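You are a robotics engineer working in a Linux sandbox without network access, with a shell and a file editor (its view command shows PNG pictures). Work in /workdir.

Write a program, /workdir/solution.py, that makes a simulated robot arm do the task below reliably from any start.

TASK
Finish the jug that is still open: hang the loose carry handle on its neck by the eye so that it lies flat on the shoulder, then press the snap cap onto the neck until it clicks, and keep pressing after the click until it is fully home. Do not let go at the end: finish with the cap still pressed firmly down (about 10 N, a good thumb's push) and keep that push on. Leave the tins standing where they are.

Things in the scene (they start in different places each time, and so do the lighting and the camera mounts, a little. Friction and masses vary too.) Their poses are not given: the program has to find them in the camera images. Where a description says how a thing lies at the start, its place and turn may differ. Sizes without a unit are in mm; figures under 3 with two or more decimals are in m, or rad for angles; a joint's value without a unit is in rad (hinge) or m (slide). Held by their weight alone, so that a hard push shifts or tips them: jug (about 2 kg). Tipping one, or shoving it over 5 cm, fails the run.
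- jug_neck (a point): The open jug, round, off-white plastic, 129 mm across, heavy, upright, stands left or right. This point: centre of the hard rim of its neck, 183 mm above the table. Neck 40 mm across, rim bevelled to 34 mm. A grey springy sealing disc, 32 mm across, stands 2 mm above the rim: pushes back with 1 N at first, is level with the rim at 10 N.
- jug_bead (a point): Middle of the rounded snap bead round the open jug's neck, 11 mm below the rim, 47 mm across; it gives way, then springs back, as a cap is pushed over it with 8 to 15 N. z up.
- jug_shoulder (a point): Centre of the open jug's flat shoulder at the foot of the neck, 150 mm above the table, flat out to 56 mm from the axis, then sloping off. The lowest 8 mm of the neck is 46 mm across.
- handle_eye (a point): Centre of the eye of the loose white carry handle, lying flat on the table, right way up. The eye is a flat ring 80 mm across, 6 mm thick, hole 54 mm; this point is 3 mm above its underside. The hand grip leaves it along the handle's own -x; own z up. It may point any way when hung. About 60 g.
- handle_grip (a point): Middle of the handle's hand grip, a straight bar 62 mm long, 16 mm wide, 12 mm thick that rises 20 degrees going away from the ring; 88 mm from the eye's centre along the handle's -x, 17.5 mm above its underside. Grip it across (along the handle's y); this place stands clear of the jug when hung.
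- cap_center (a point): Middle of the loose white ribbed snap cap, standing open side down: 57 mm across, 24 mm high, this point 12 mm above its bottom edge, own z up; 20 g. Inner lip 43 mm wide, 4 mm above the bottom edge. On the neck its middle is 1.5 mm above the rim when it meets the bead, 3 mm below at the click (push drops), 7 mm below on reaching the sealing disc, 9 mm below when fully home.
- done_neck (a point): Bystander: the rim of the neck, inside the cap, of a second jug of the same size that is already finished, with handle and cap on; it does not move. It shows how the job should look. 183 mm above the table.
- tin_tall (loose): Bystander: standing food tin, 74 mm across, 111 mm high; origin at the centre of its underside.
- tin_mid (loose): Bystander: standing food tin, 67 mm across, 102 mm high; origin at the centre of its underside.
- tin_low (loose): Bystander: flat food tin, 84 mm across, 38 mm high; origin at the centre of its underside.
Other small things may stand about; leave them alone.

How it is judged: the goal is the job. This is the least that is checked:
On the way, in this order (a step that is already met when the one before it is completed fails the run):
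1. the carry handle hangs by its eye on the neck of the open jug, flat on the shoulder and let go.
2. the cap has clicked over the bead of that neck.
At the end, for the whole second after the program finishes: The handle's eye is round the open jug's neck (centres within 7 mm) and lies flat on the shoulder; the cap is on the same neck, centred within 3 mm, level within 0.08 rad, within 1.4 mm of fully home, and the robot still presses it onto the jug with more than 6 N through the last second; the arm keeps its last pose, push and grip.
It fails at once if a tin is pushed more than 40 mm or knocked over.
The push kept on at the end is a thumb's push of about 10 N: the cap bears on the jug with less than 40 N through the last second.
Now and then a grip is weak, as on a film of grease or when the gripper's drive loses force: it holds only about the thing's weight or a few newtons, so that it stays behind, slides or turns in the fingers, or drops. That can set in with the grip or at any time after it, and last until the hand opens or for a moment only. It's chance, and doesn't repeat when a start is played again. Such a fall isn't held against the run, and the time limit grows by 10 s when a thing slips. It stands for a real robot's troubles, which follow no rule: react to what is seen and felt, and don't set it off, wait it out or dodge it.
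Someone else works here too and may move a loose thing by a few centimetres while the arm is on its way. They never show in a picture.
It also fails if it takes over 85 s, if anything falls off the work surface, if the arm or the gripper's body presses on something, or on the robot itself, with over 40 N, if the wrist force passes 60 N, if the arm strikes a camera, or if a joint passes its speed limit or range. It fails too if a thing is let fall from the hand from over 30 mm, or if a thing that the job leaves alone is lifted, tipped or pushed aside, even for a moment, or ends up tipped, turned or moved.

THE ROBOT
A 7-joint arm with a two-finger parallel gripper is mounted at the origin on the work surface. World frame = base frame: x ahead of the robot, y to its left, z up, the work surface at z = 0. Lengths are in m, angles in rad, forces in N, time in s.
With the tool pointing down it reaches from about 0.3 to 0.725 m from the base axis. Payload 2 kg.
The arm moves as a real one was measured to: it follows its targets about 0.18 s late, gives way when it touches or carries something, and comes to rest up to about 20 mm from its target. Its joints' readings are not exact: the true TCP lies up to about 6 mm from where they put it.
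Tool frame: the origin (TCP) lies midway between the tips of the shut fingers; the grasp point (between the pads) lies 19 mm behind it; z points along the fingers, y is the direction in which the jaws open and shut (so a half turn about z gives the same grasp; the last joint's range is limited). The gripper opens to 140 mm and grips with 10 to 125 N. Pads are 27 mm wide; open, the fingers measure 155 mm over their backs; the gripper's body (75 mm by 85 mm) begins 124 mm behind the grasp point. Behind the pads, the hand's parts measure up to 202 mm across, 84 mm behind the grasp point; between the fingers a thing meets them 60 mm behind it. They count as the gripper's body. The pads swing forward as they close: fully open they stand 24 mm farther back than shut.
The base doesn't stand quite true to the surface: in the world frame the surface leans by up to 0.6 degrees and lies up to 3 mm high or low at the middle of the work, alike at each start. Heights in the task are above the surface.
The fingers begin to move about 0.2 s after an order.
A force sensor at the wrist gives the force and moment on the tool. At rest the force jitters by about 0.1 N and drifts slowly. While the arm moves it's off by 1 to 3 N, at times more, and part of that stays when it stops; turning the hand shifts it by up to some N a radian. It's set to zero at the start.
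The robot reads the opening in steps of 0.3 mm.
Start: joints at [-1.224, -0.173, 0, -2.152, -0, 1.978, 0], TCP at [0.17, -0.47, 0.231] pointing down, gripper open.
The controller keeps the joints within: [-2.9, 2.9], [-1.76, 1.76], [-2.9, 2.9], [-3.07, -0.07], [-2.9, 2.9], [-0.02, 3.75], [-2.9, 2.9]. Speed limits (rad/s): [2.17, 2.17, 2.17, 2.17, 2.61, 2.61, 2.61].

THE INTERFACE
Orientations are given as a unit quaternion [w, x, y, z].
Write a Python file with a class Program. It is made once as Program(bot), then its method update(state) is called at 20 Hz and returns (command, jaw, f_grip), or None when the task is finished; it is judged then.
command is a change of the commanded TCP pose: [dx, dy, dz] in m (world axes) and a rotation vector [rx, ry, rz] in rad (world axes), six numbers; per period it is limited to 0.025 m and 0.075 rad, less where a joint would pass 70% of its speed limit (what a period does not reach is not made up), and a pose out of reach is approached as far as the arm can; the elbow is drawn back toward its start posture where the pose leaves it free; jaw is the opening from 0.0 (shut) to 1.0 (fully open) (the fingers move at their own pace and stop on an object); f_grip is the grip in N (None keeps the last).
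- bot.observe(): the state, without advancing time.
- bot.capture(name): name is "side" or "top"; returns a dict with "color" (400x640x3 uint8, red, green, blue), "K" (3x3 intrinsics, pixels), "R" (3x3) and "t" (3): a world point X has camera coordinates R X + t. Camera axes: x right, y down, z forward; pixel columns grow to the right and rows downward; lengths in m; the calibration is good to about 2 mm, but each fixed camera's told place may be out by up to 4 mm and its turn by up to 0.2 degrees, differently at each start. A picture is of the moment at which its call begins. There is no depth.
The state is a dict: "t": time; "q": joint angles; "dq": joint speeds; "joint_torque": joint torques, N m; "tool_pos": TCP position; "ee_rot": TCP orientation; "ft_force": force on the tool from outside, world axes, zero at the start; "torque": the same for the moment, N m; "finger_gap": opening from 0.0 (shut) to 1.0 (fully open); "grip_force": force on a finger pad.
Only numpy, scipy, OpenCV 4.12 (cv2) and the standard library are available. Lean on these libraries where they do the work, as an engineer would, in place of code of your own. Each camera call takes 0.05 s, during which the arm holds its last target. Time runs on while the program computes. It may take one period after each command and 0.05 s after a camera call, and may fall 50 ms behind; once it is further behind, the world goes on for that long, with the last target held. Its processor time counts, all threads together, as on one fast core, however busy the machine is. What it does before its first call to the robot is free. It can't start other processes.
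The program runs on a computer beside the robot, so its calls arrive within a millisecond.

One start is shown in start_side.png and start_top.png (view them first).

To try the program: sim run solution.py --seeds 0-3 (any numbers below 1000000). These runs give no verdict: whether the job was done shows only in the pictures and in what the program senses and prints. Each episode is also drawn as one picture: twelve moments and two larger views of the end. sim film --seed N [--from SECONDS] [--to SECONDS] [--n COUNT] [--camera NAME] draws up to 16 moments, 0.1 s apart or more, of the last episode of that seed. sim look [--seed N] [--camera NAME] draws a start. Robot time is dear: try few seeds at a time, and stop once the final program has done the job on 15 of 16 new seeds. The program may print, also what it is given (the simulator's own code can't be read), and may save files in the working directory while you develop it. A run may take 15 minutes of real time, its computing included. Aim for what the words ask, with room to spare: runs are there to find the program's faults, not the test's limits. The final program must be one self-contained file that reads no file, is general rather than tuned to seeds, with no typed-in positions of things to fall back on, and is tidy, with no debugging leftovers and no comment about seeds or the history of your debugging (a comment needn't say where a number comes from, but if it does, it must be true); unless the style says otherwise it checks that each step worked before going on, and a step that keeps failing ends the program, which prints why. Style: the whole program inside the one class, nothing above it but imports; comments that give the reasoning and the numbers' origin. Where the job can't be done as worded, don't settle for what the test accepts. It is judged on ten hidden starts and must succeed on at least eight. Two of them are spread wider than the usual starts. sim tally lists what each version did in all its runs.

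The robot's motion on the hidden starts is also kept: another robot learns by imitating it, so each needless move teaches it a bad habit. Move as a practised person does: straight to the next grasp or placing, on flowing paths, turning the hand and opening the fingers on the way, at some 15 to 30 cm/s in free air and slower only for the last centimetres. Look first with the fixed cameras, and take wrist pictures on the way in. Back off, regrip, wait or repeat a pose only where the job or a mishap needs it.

View /workdir/start_side.png

View /workdir/start_top.png

```bash
cd /workdir; ls -la; sim --help; sim run --help; sim look --help; sim film --help; nproc; python3 -V
```

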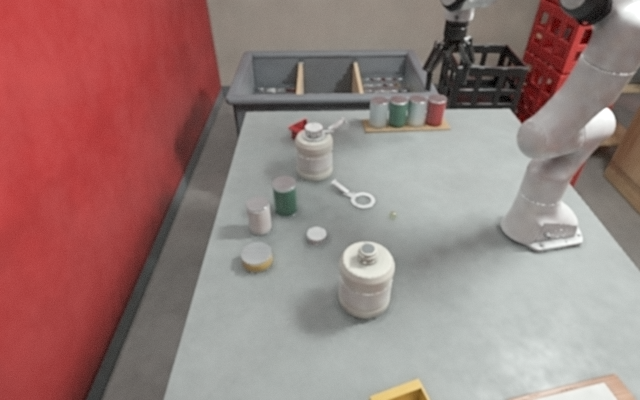

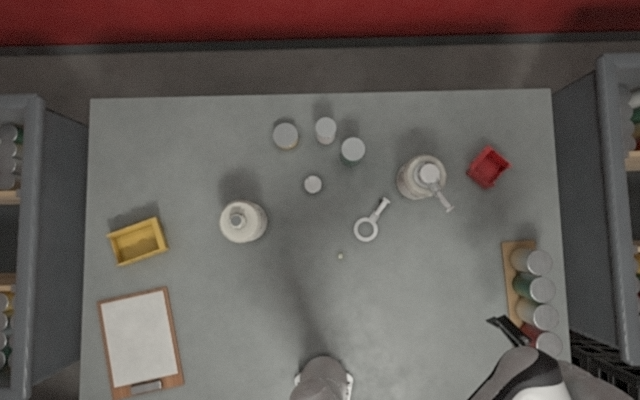

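```text
total 652
drwxr-xr-x  3 agent agent   4096 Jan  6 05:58 .
drwxr-xr-x 23 root  root    4096 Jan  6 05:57 ..
drwxr-xr-x  2 agent agent   4096 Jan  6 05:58 pics
-rw-r--r--  1 agent agent 320105 Jan  1  1970 start_side.png
-rw-r--r--  1 agent agent 329570 Jan  1  1970 start_top.png
usage: sim [-h] {run,look,film,tally} ...

positional arguments:
  {run,look,film,tally}

options:
  -h, --help            show this help message and exit
usage: sim run [-h] [--seeds SEEDS] [--film] program

positional arguments:
  program

options:
  -h, --help     show this help message and exit
  --seeds SEEDS
  --film
usage: sim look [-h] [--seed SEED] [--camera CAMERA]

options:
  -h, --help       show this help message and exit
  --seed SEED
  --camera CAMERA
usage: sim film [-h] [--seed SEED] [--from START] [--to STOP] [--n N]
                [--camera CAMERA]

options:
  -h, --help       show this help message and exit
  --seed SEED
  --from START
  --to STOP
  --n N
  --camera CAMERA
4
Python 3.13.15
```

```bash
cd /workdir; mkdir -p data; cat > grab.py <<'E'
import numpy as np, pickle, time, os
class Program:
    def __init__(s,bot):
        s.bot=bot
        st=bot.observe()
        d={'state':st,'top':[],'side':[]}
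        for i in range(4):
            for n in('top','side'):
                d[n].append(bot.capture(n))
        k=len([f for f in os.listdir('/workdir/data') if f.startswith('g')])
        name='/workdir/data/g%d_%d.pkl'%(k,int(abs(d['top'][0]['t']).sum()*1e6)%100000)
        pickle.dump(d,open(name,'wb'))
        print(name,st)
        for n in('top','side'):
            c=d[n][0];print(n,c['K'],c['R'],-c['R'].T@c['t'],c.keys())
    def update(s,st): return None
E
time sim run grab.py --seeds 0-1; ls -la data pics; sim look --seed 2; sim tally
```

```text
seed 0: ran (1.7 s)
  peaks (forces smoothed over 0.04 s; joint_speed as a share of its limit): {'wrist_N': 0.04, 'joint_speed': 0.0}
  printed:
    /workdir/data/g1_28730.pkl {'t': 0.0, 'q': array([-1.22401196e+00, -1.69113221e-01,  2.26104549e-05, -2.15075930e+00,
           -4.56765855e-08,  1.97840681e+00,  2.22773836e-05]), 'dq': array([-7.97726396e-04,  7.66023057e-06, -5.07350372e-04,  1.22676741e-04,
            2.34987372e-04,  8.91368357e-04,  1.50380311e-04]), 'joint_torque': array([ 1.31280636e-03, -2.58623544e+01, -1.23293160e-01,  2.41713017e+01,
            6.46448104e-01,  2.63559670e+00, -4.04138319e-02]), 'tool_pos': array([ 0.16994588, -0.47022634,  0.2294976 ]), 'ee_rot': array([-0.00092889,  0.81849614, -0.57450974, -0.00132679]), 'ft_force': array([0., 0., 0.]), 'torque': array([-0.00323992, -0.0020957 , -0.00487336]), 'grip_force': 0.0, 'finger_gap': 0.999}
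    top [[374.56798223   0.         317.23664348]
     [  0.         374.56798223 192.8887441 ]
     [  0.           0.           1.        ]] [[-0.00591872 -0.99997394 -0.00413497]
     [-0.99350892  0.0063501  -0.11357689]
     [ 0.11360018  0.0034359  -0.99352061]] [ 0.48011502 -0.01759154  1.26146793] dict_keys(['color', 'K', 'R', 't'])
    side [[407.06046973   0.         322.9172631 ]
     [  0.         407.06046973 197.89556245]
     [  0.           0.           1.        ]] [[-0.99981499 -0.00315266  0.01897476]
     [-0.01675233  0.62747557 -0.77845601]
     [-0.00945199 -0.77862986 -0.6274123 ]] [0.62293467 0.87777693 0.84512592] dict_keys(['color', 'K', 'R', 't'])
seed 1: ran (1.7 s)
  peaks (forces smoothed over 0.04 s; joint_speed as a share of its limit): {'wrist_N': 0.04, 'joint_speed': 0.0}
  printed:
    /workdir/data/g0_48497.pkl {'t': 0.0, 'q': array([-1.22399762e+00, -1.69100083e-01,  2.61879168e-06, -2.15077357e+00,
            4.00383174e-06,  1.97844473e+00, -6.05711966e-06]), 'dq': array([-0.0006796 ,  0.00030765,  0.00103378,  0.00082148,  0.00033638,
            0.00027822,  0.0003818 ]), 'joint_torque': array([ 5.59771868e-03, -2.58304705e+01, -1.07965446e-01,  2.42092558e+01,
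            6.74849804e-01,  2.64784232e+00, -4.09130468e-02]), 'tool_pos': array([ 0.16994676, -0.47023223,  0.22948759]), 'ee_rot': array([-0.00092879,  0.81850228, -0.574501  , -0.00132044]), 'ft_force': array([0., 0., 0.]), 'torque': array([ 0.00480908, -0.01100294,  0.00325533]), 'grip_force': 0.0, 'finger_gap': 0.999}
    top [[374.56798223   0.         317.23664348]
     [  0.         374.56798223 192.8887441 ]
     [  0.           0.           1.        ]] [[-0.02013009 -0.99976398 -0.00817115]
     [-0.99224872  0.02097984 -0.12248398]
     [ 0.1226265   0.0056422  -0.99243685]] [ 0.46517136 -0.00791632  1.28423504] dict_keys(['color', 'K', 'R', 't'])
    side [[407.06046973   0.         322.9172631 ]
     [  0.         407.06046973 197.89556245]
     [  0.           0.           1.        ]] [[-0.99953232  0.02729325 -0.01379198]
     [ 0.02796934  0.63359493 -0.77315922]
     [-0.0123635  -0.77318338 -0.63406199]] [0.6225012  0.89222456 0.85939658] dict_keys(['color', 'K', 'R', 't'])
2 run
data:
total 12016
drwxr-xr-x 2 agent agent    4096 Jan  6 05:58 .
drwxr-xr-x 4 agent agent    4096 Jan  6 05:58 ..
-rw-r--r-- 1 agent agent 6147380 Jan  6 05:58 g0_48497.pkl
-rw-r--r-- 1 agent agent 6147380 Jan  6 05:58 g1_28730.pkl

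pics:
total 8
drwxr-xr-x 2 agent agent 4096 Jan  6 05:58 .
drwxr-xr-x 4 agent agent 4096 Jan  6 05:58 ..
picture: /workdir/pics/look_1.png
version 1, grab.py: 2 runs, on seeds 0-1; peak wrist force 0 N, highest fall 0 mm, largest shift of a thing to be left alone 0 mm
The program as it stands hasn't run.

real	0m5.609s
user	0m0.020s
sys	0m0.019s
```

```bash
cd /workdir; sim run grab.py --seeds 2-11 | grep -E "pkl" | cut -c1-50; python3 -c "
import pickle,glob,cv2,numpy as np
fs=sorted(glob.glob('data/g*.pkl'))
for n in('top','side'):
  ims=[pickle.load(open(f,'rb'))[n][0]['color'][:,:,::-1] for f in fs]
  cv2.imwrite(n+'_all.png',np.vstack([np.hstack(ims[i:i+3]) for i in range(0,12,3)]))
d=pickle.load(open('data/g1_28730.pkl','rb'))
a=d['top'][0]['color'][100:260,200:480,::-1];b=d['side'][0]['color'][110:330,220:420,::-1]
cv2.imwrite('a.png',cv2.resize(a,None,fx=5,fy=5,interpolation=cv2.INTER_CUBIC))
cv2.imwrite('b.png',cv2.resize(b,None,fx=5,fy=5,interpolation=cv2.INTER_CUBIC))
print(np.std([x['color'].astype(float) for x in d['top']],axis=0).mean())
"
```

View /workdir/top_all.png

View /workdir/side_all.png

View /workdir/a.png

View /workdir/b.png

```text
    /workdir/data/g2_68871.pkl {'t': 0.0, 'q': arr
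    /workdir/data/g4_41963.pkl {'t': 0.0, 'q': arr
    /workdir/data/g3_44424.pkl {'t': 0.0, 'q': arr
    /workdir/data/g5_28652.pkl {'t': 0.0, 'q': arr
    /workdir/data/g6_66930.pkl {'t': 0.0, 'q': arr
    /workdir/data/g7_21579.pkl {'t': 0.0, 'q': arr
    /workdir/data/g8_76602.pkl {'t': 0.0, 'q': arr
    /workdir/data/g9_56902.pkl {'t': 0.0, 'q': arr
    /workdir/data/g10_80248.pkl {'t': 0.0, 'q': ar
    /workdir/data/g11_63332.pkl {'t': 0.0, 'q': ar
1.7632573087227765
```

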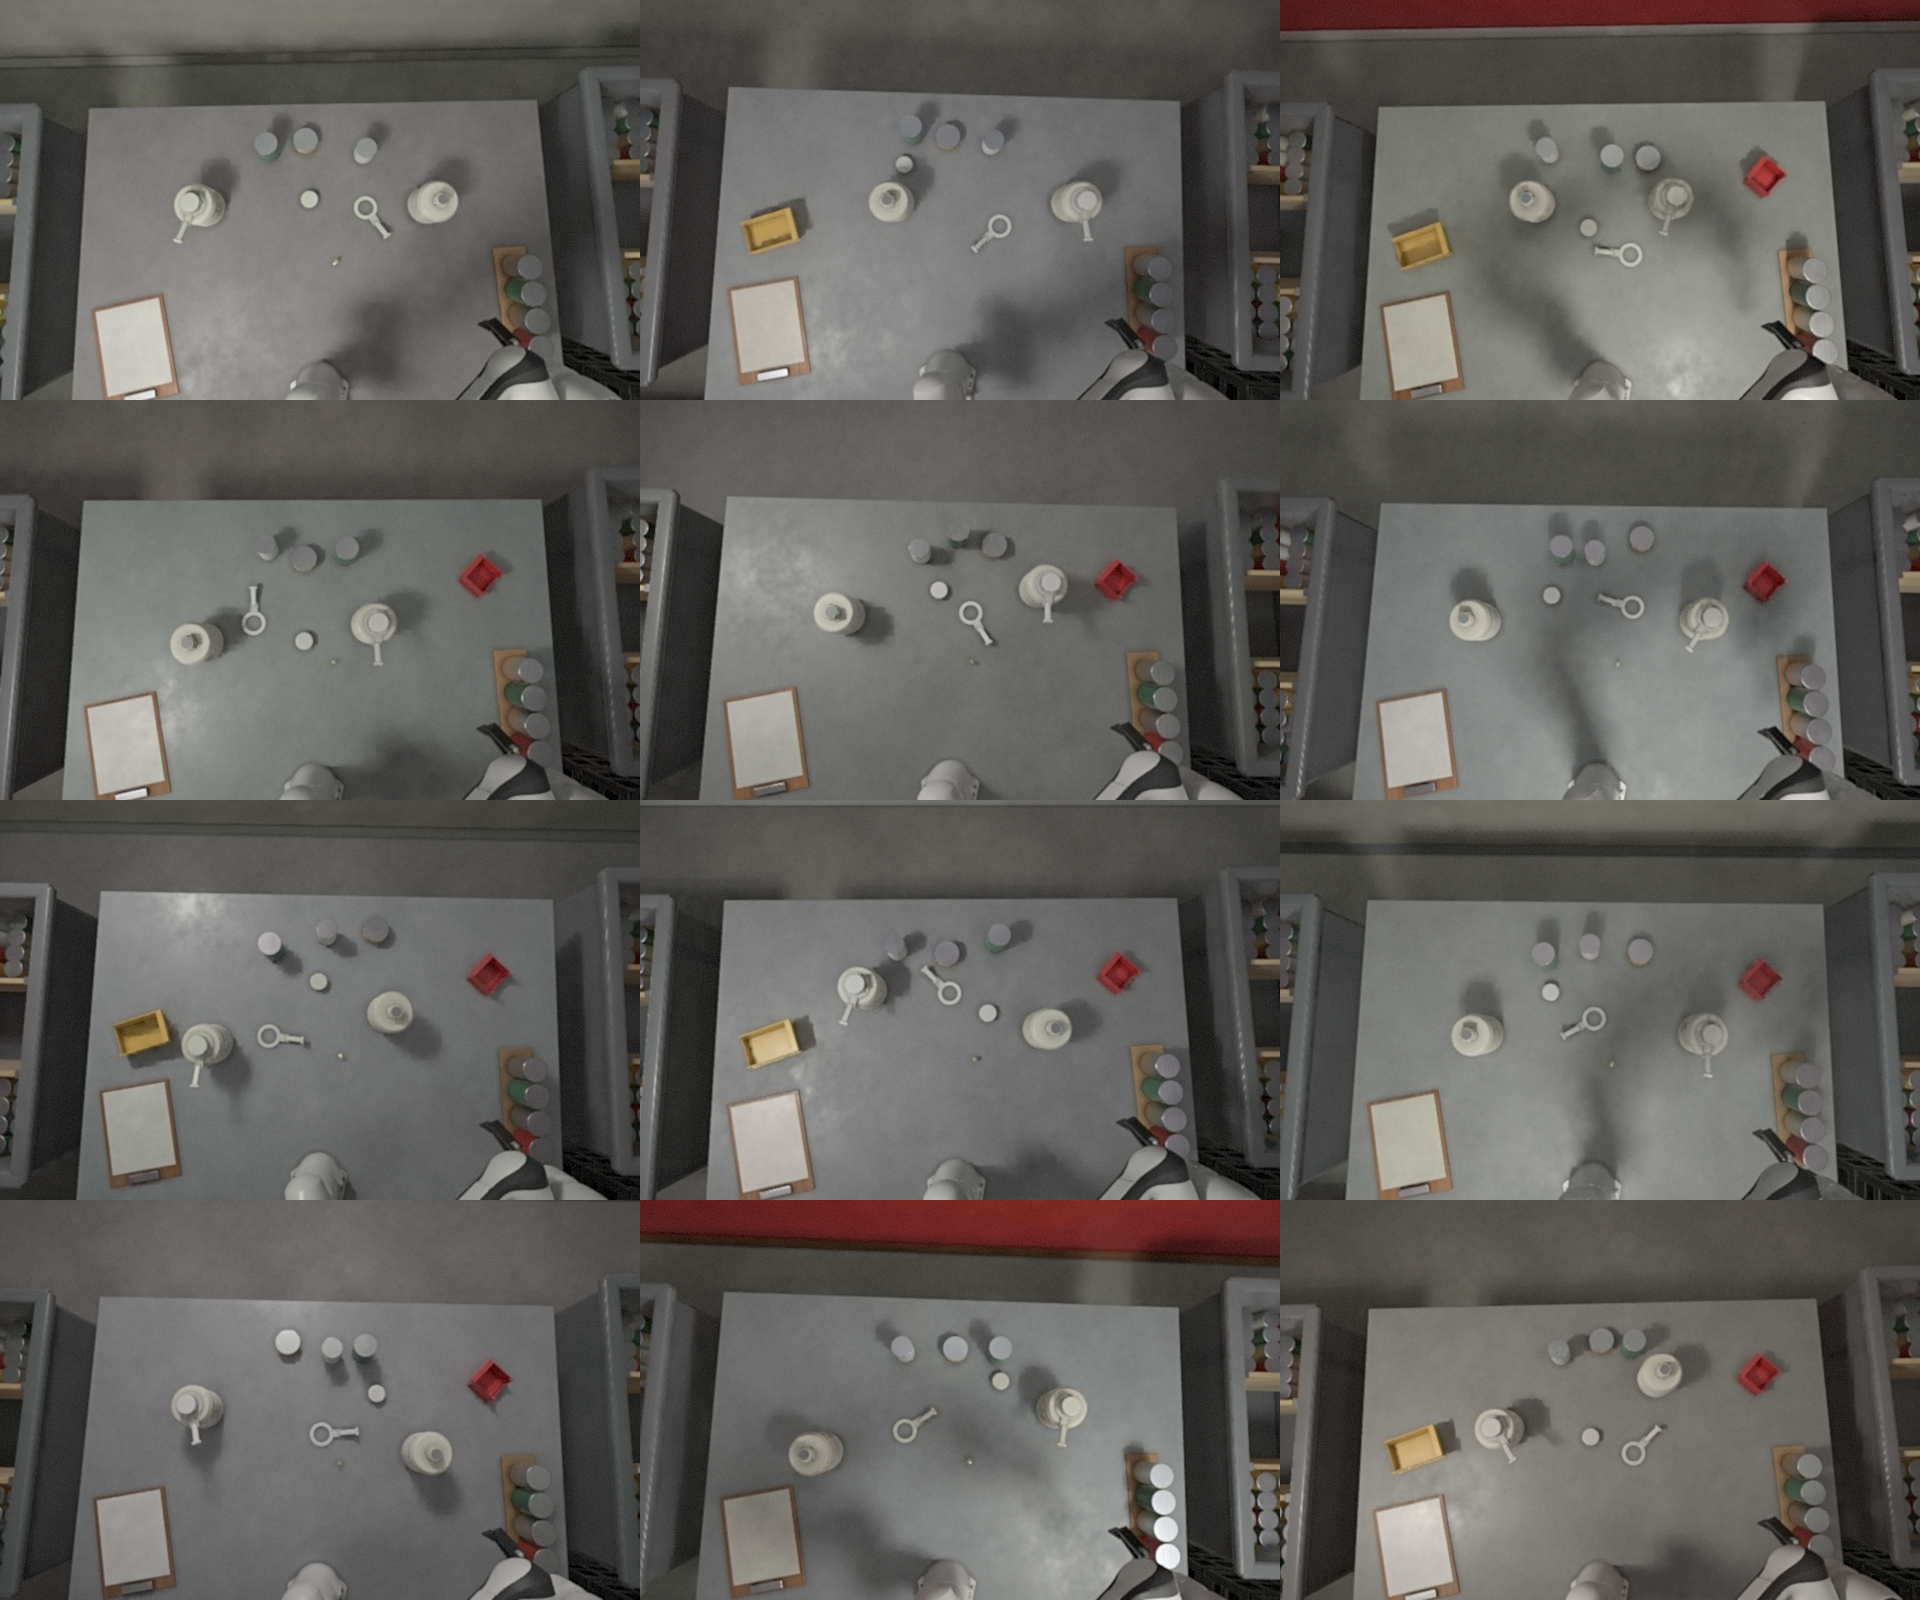

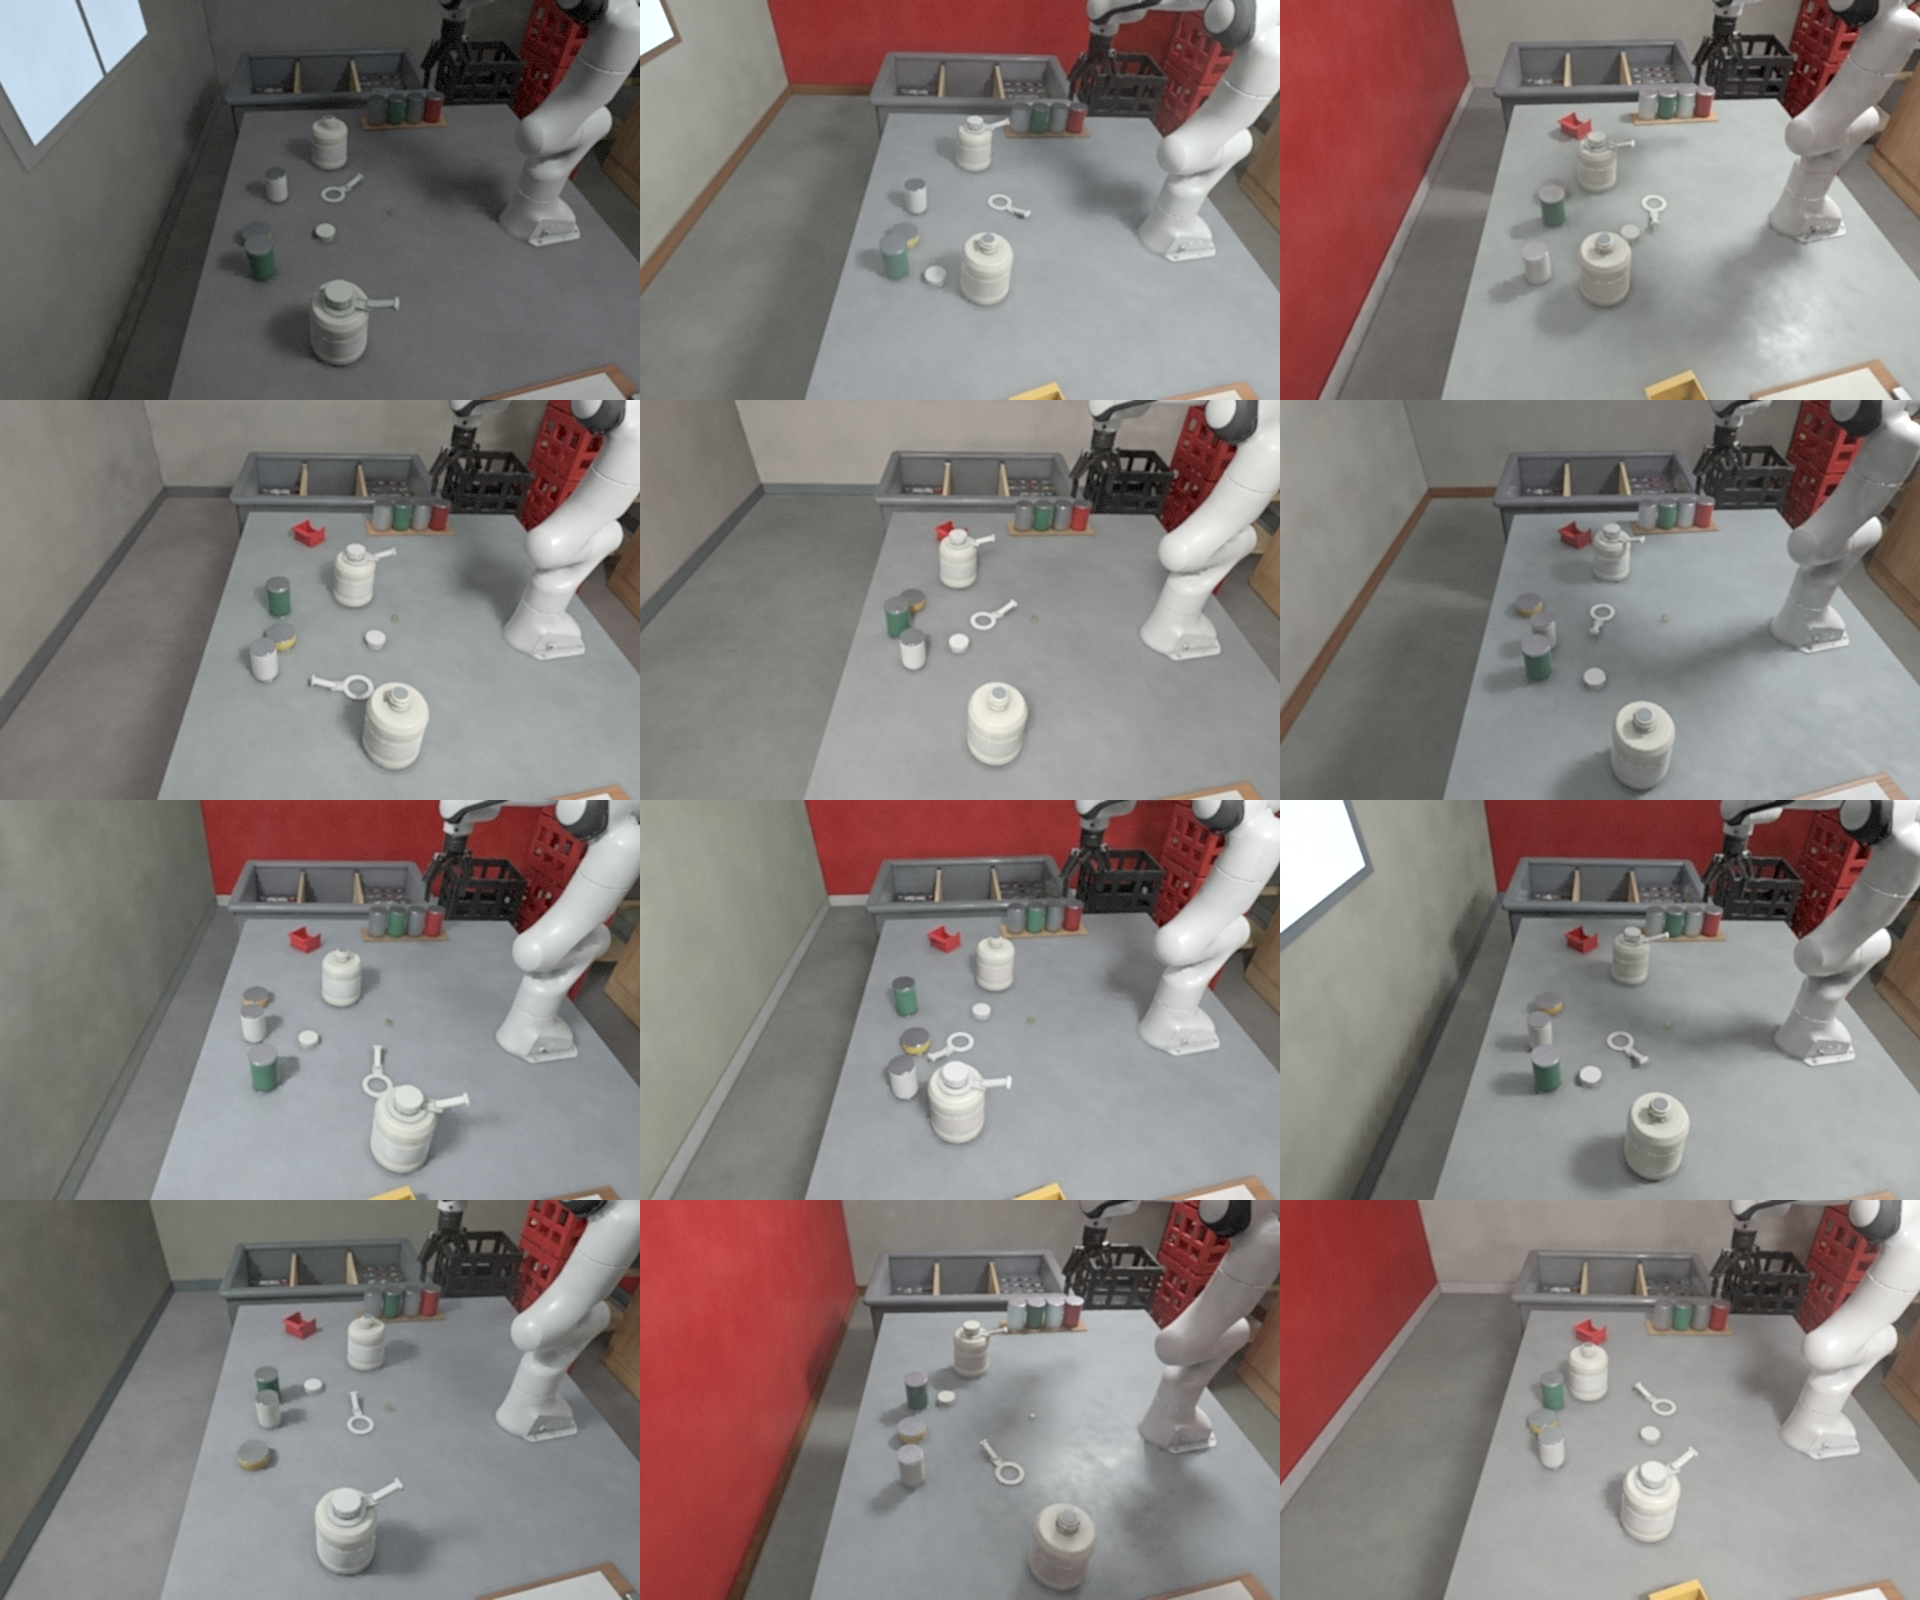

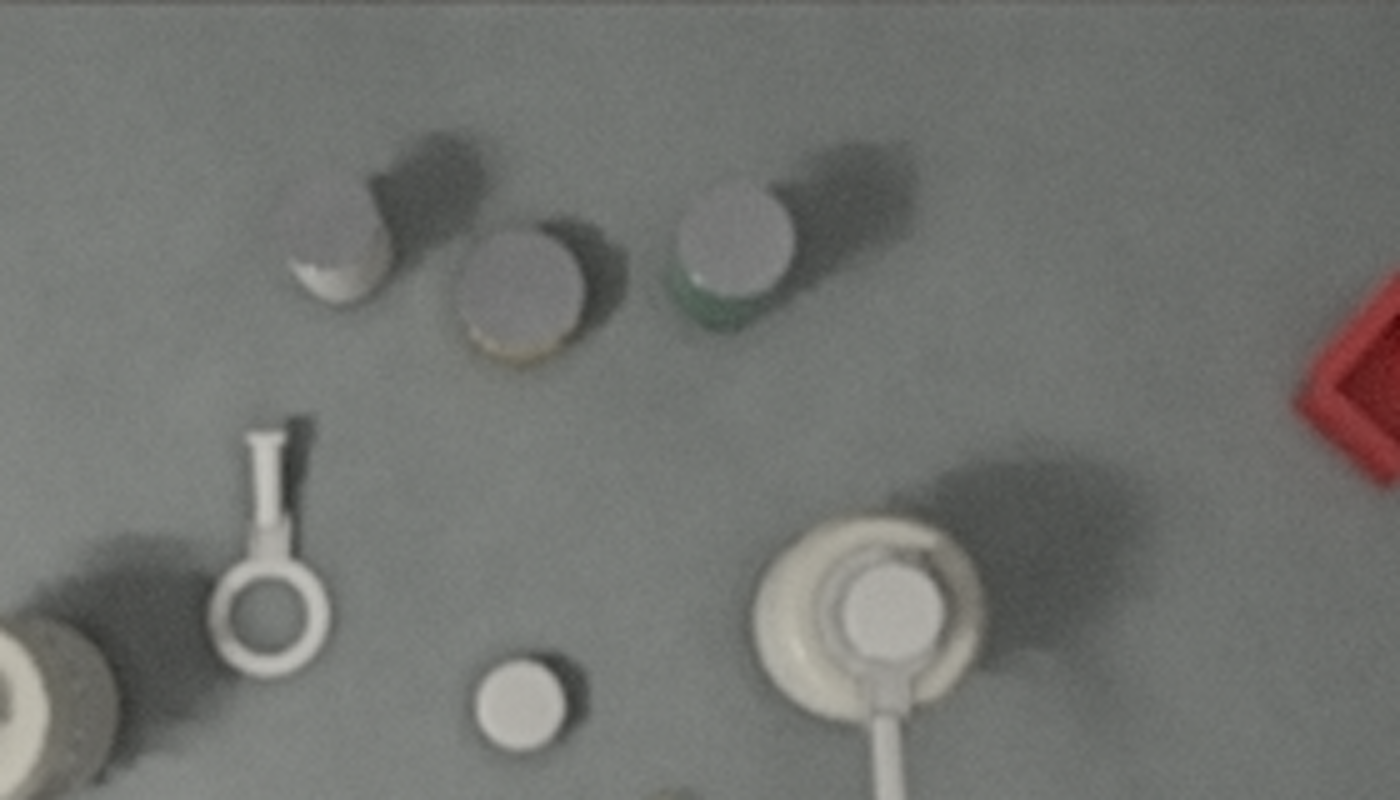

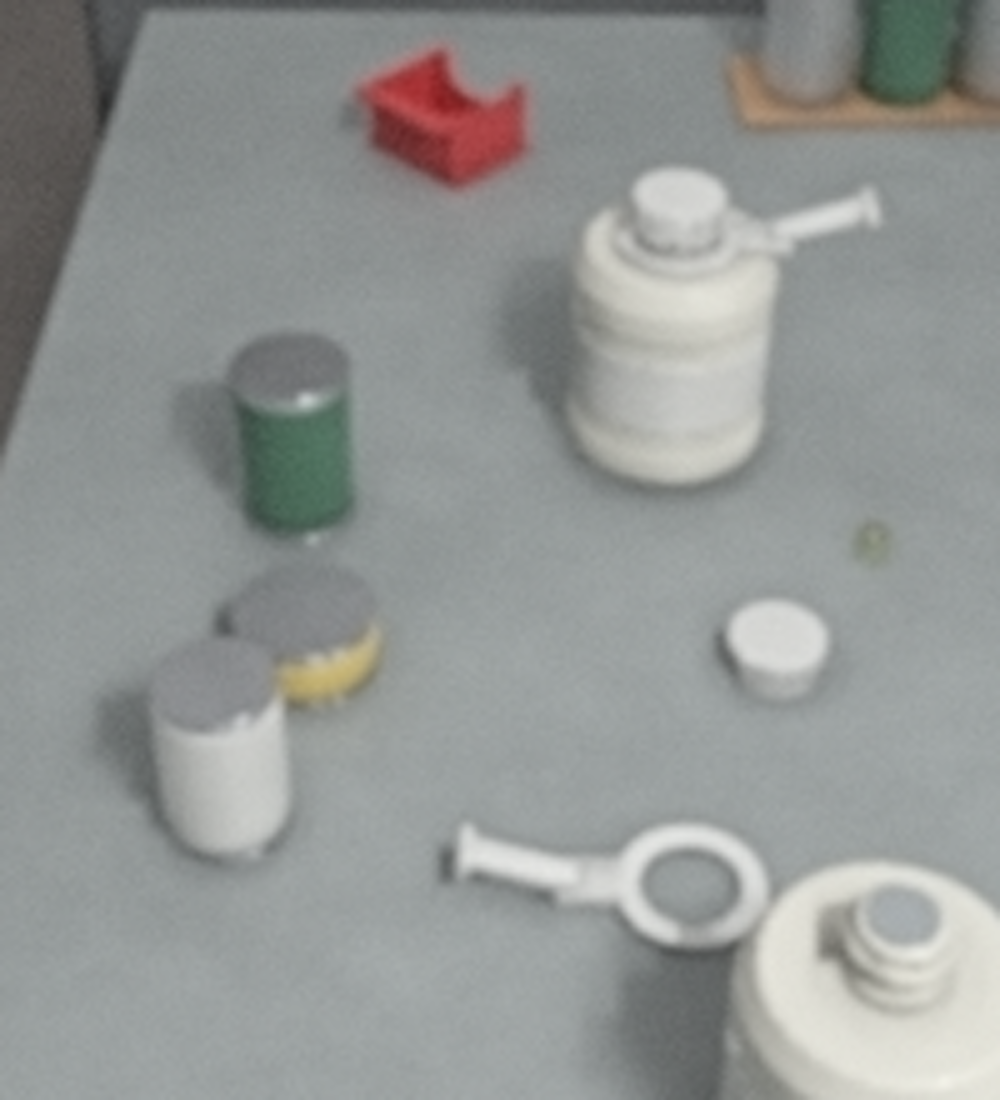

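```bash
cd /workdir; cat > v0.py <<'E'
import pickle,glob,cv2,numpy as np
fs=sorted(glob.glob('data/g*.pkl'))
def proj(c,P):
    q=(P@c['R'].T+c['t'])@c['K'].T; return q[...,:2]/q[...,2:]
def back(c,uv,z):
    o=-c['R'].T@c['t']; d=c['R'].T@np.linalg.inv(c['K'])@[uv[0],uv[1],1]; return o+d*(z-o[2])/d[2]
uv=[(441,199),(248,199),(247,194),(190,241),(194,212),(186,217),(395,211),(415,227),(189,233),(436,254),(169,251),(388,169)]
T=[];S=[]
for f,u in zip(fs,uv):
    d=pickle.load(open(f,'rb'))
    P=back(d['top'][0],u,.185);print(P)
    for n,L in(('top',T),('side',S)):
        c=d[n][0];im=np.mean([x['color'] for x in d[n][:2]],0).astype(np.float32)[:,:,::-1]
        p=proj(c,P-[0,0,.03])
        L.append(cv2.resize(cv2.getRectSubPix(np.ascontiguousarray(im),(76,76),tuple(p)),None,fx=4,fy=4,interpolation=cv2.INTER_CUBIC))
cv2.imwrite('a.png',np.vstack([np.hstack(T[:6]),np.hstack(S[:6]),np.hstack(T[6:]),np.hstack(S[6:])]))
E
python3 v0.py
```

View /workdir/a.png

```text
[ 0.57517497 -0.36548176  0.185     ]
[0.55980633 0.18734013 0.185     ]
[0.59946634 0.21675039 0.185     ]
[0.46728321 0.35017431 0.185     ]
[0.5425113  0.34887416 0.185     ]
[0.52902718 0.39204455 0.185     ]
[ 0.53715975 -0.21712858  0.185     ]
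[ 0.48945806 -0.29187764  0.185     ]
[0.48685062 0.35497139 0.185     ]
[ 0.43204665 -0.33316495  0.185     ]
[0.42353722 0.4030345  0.185     ]
[ 0.67483959 -0.22044592  0.185     ]
[ WARN:0@0.231] global loadsave.cpp:1063 imwrite_ Unsupported depth image for selected encoder is fallbacked to CV_8U.
```

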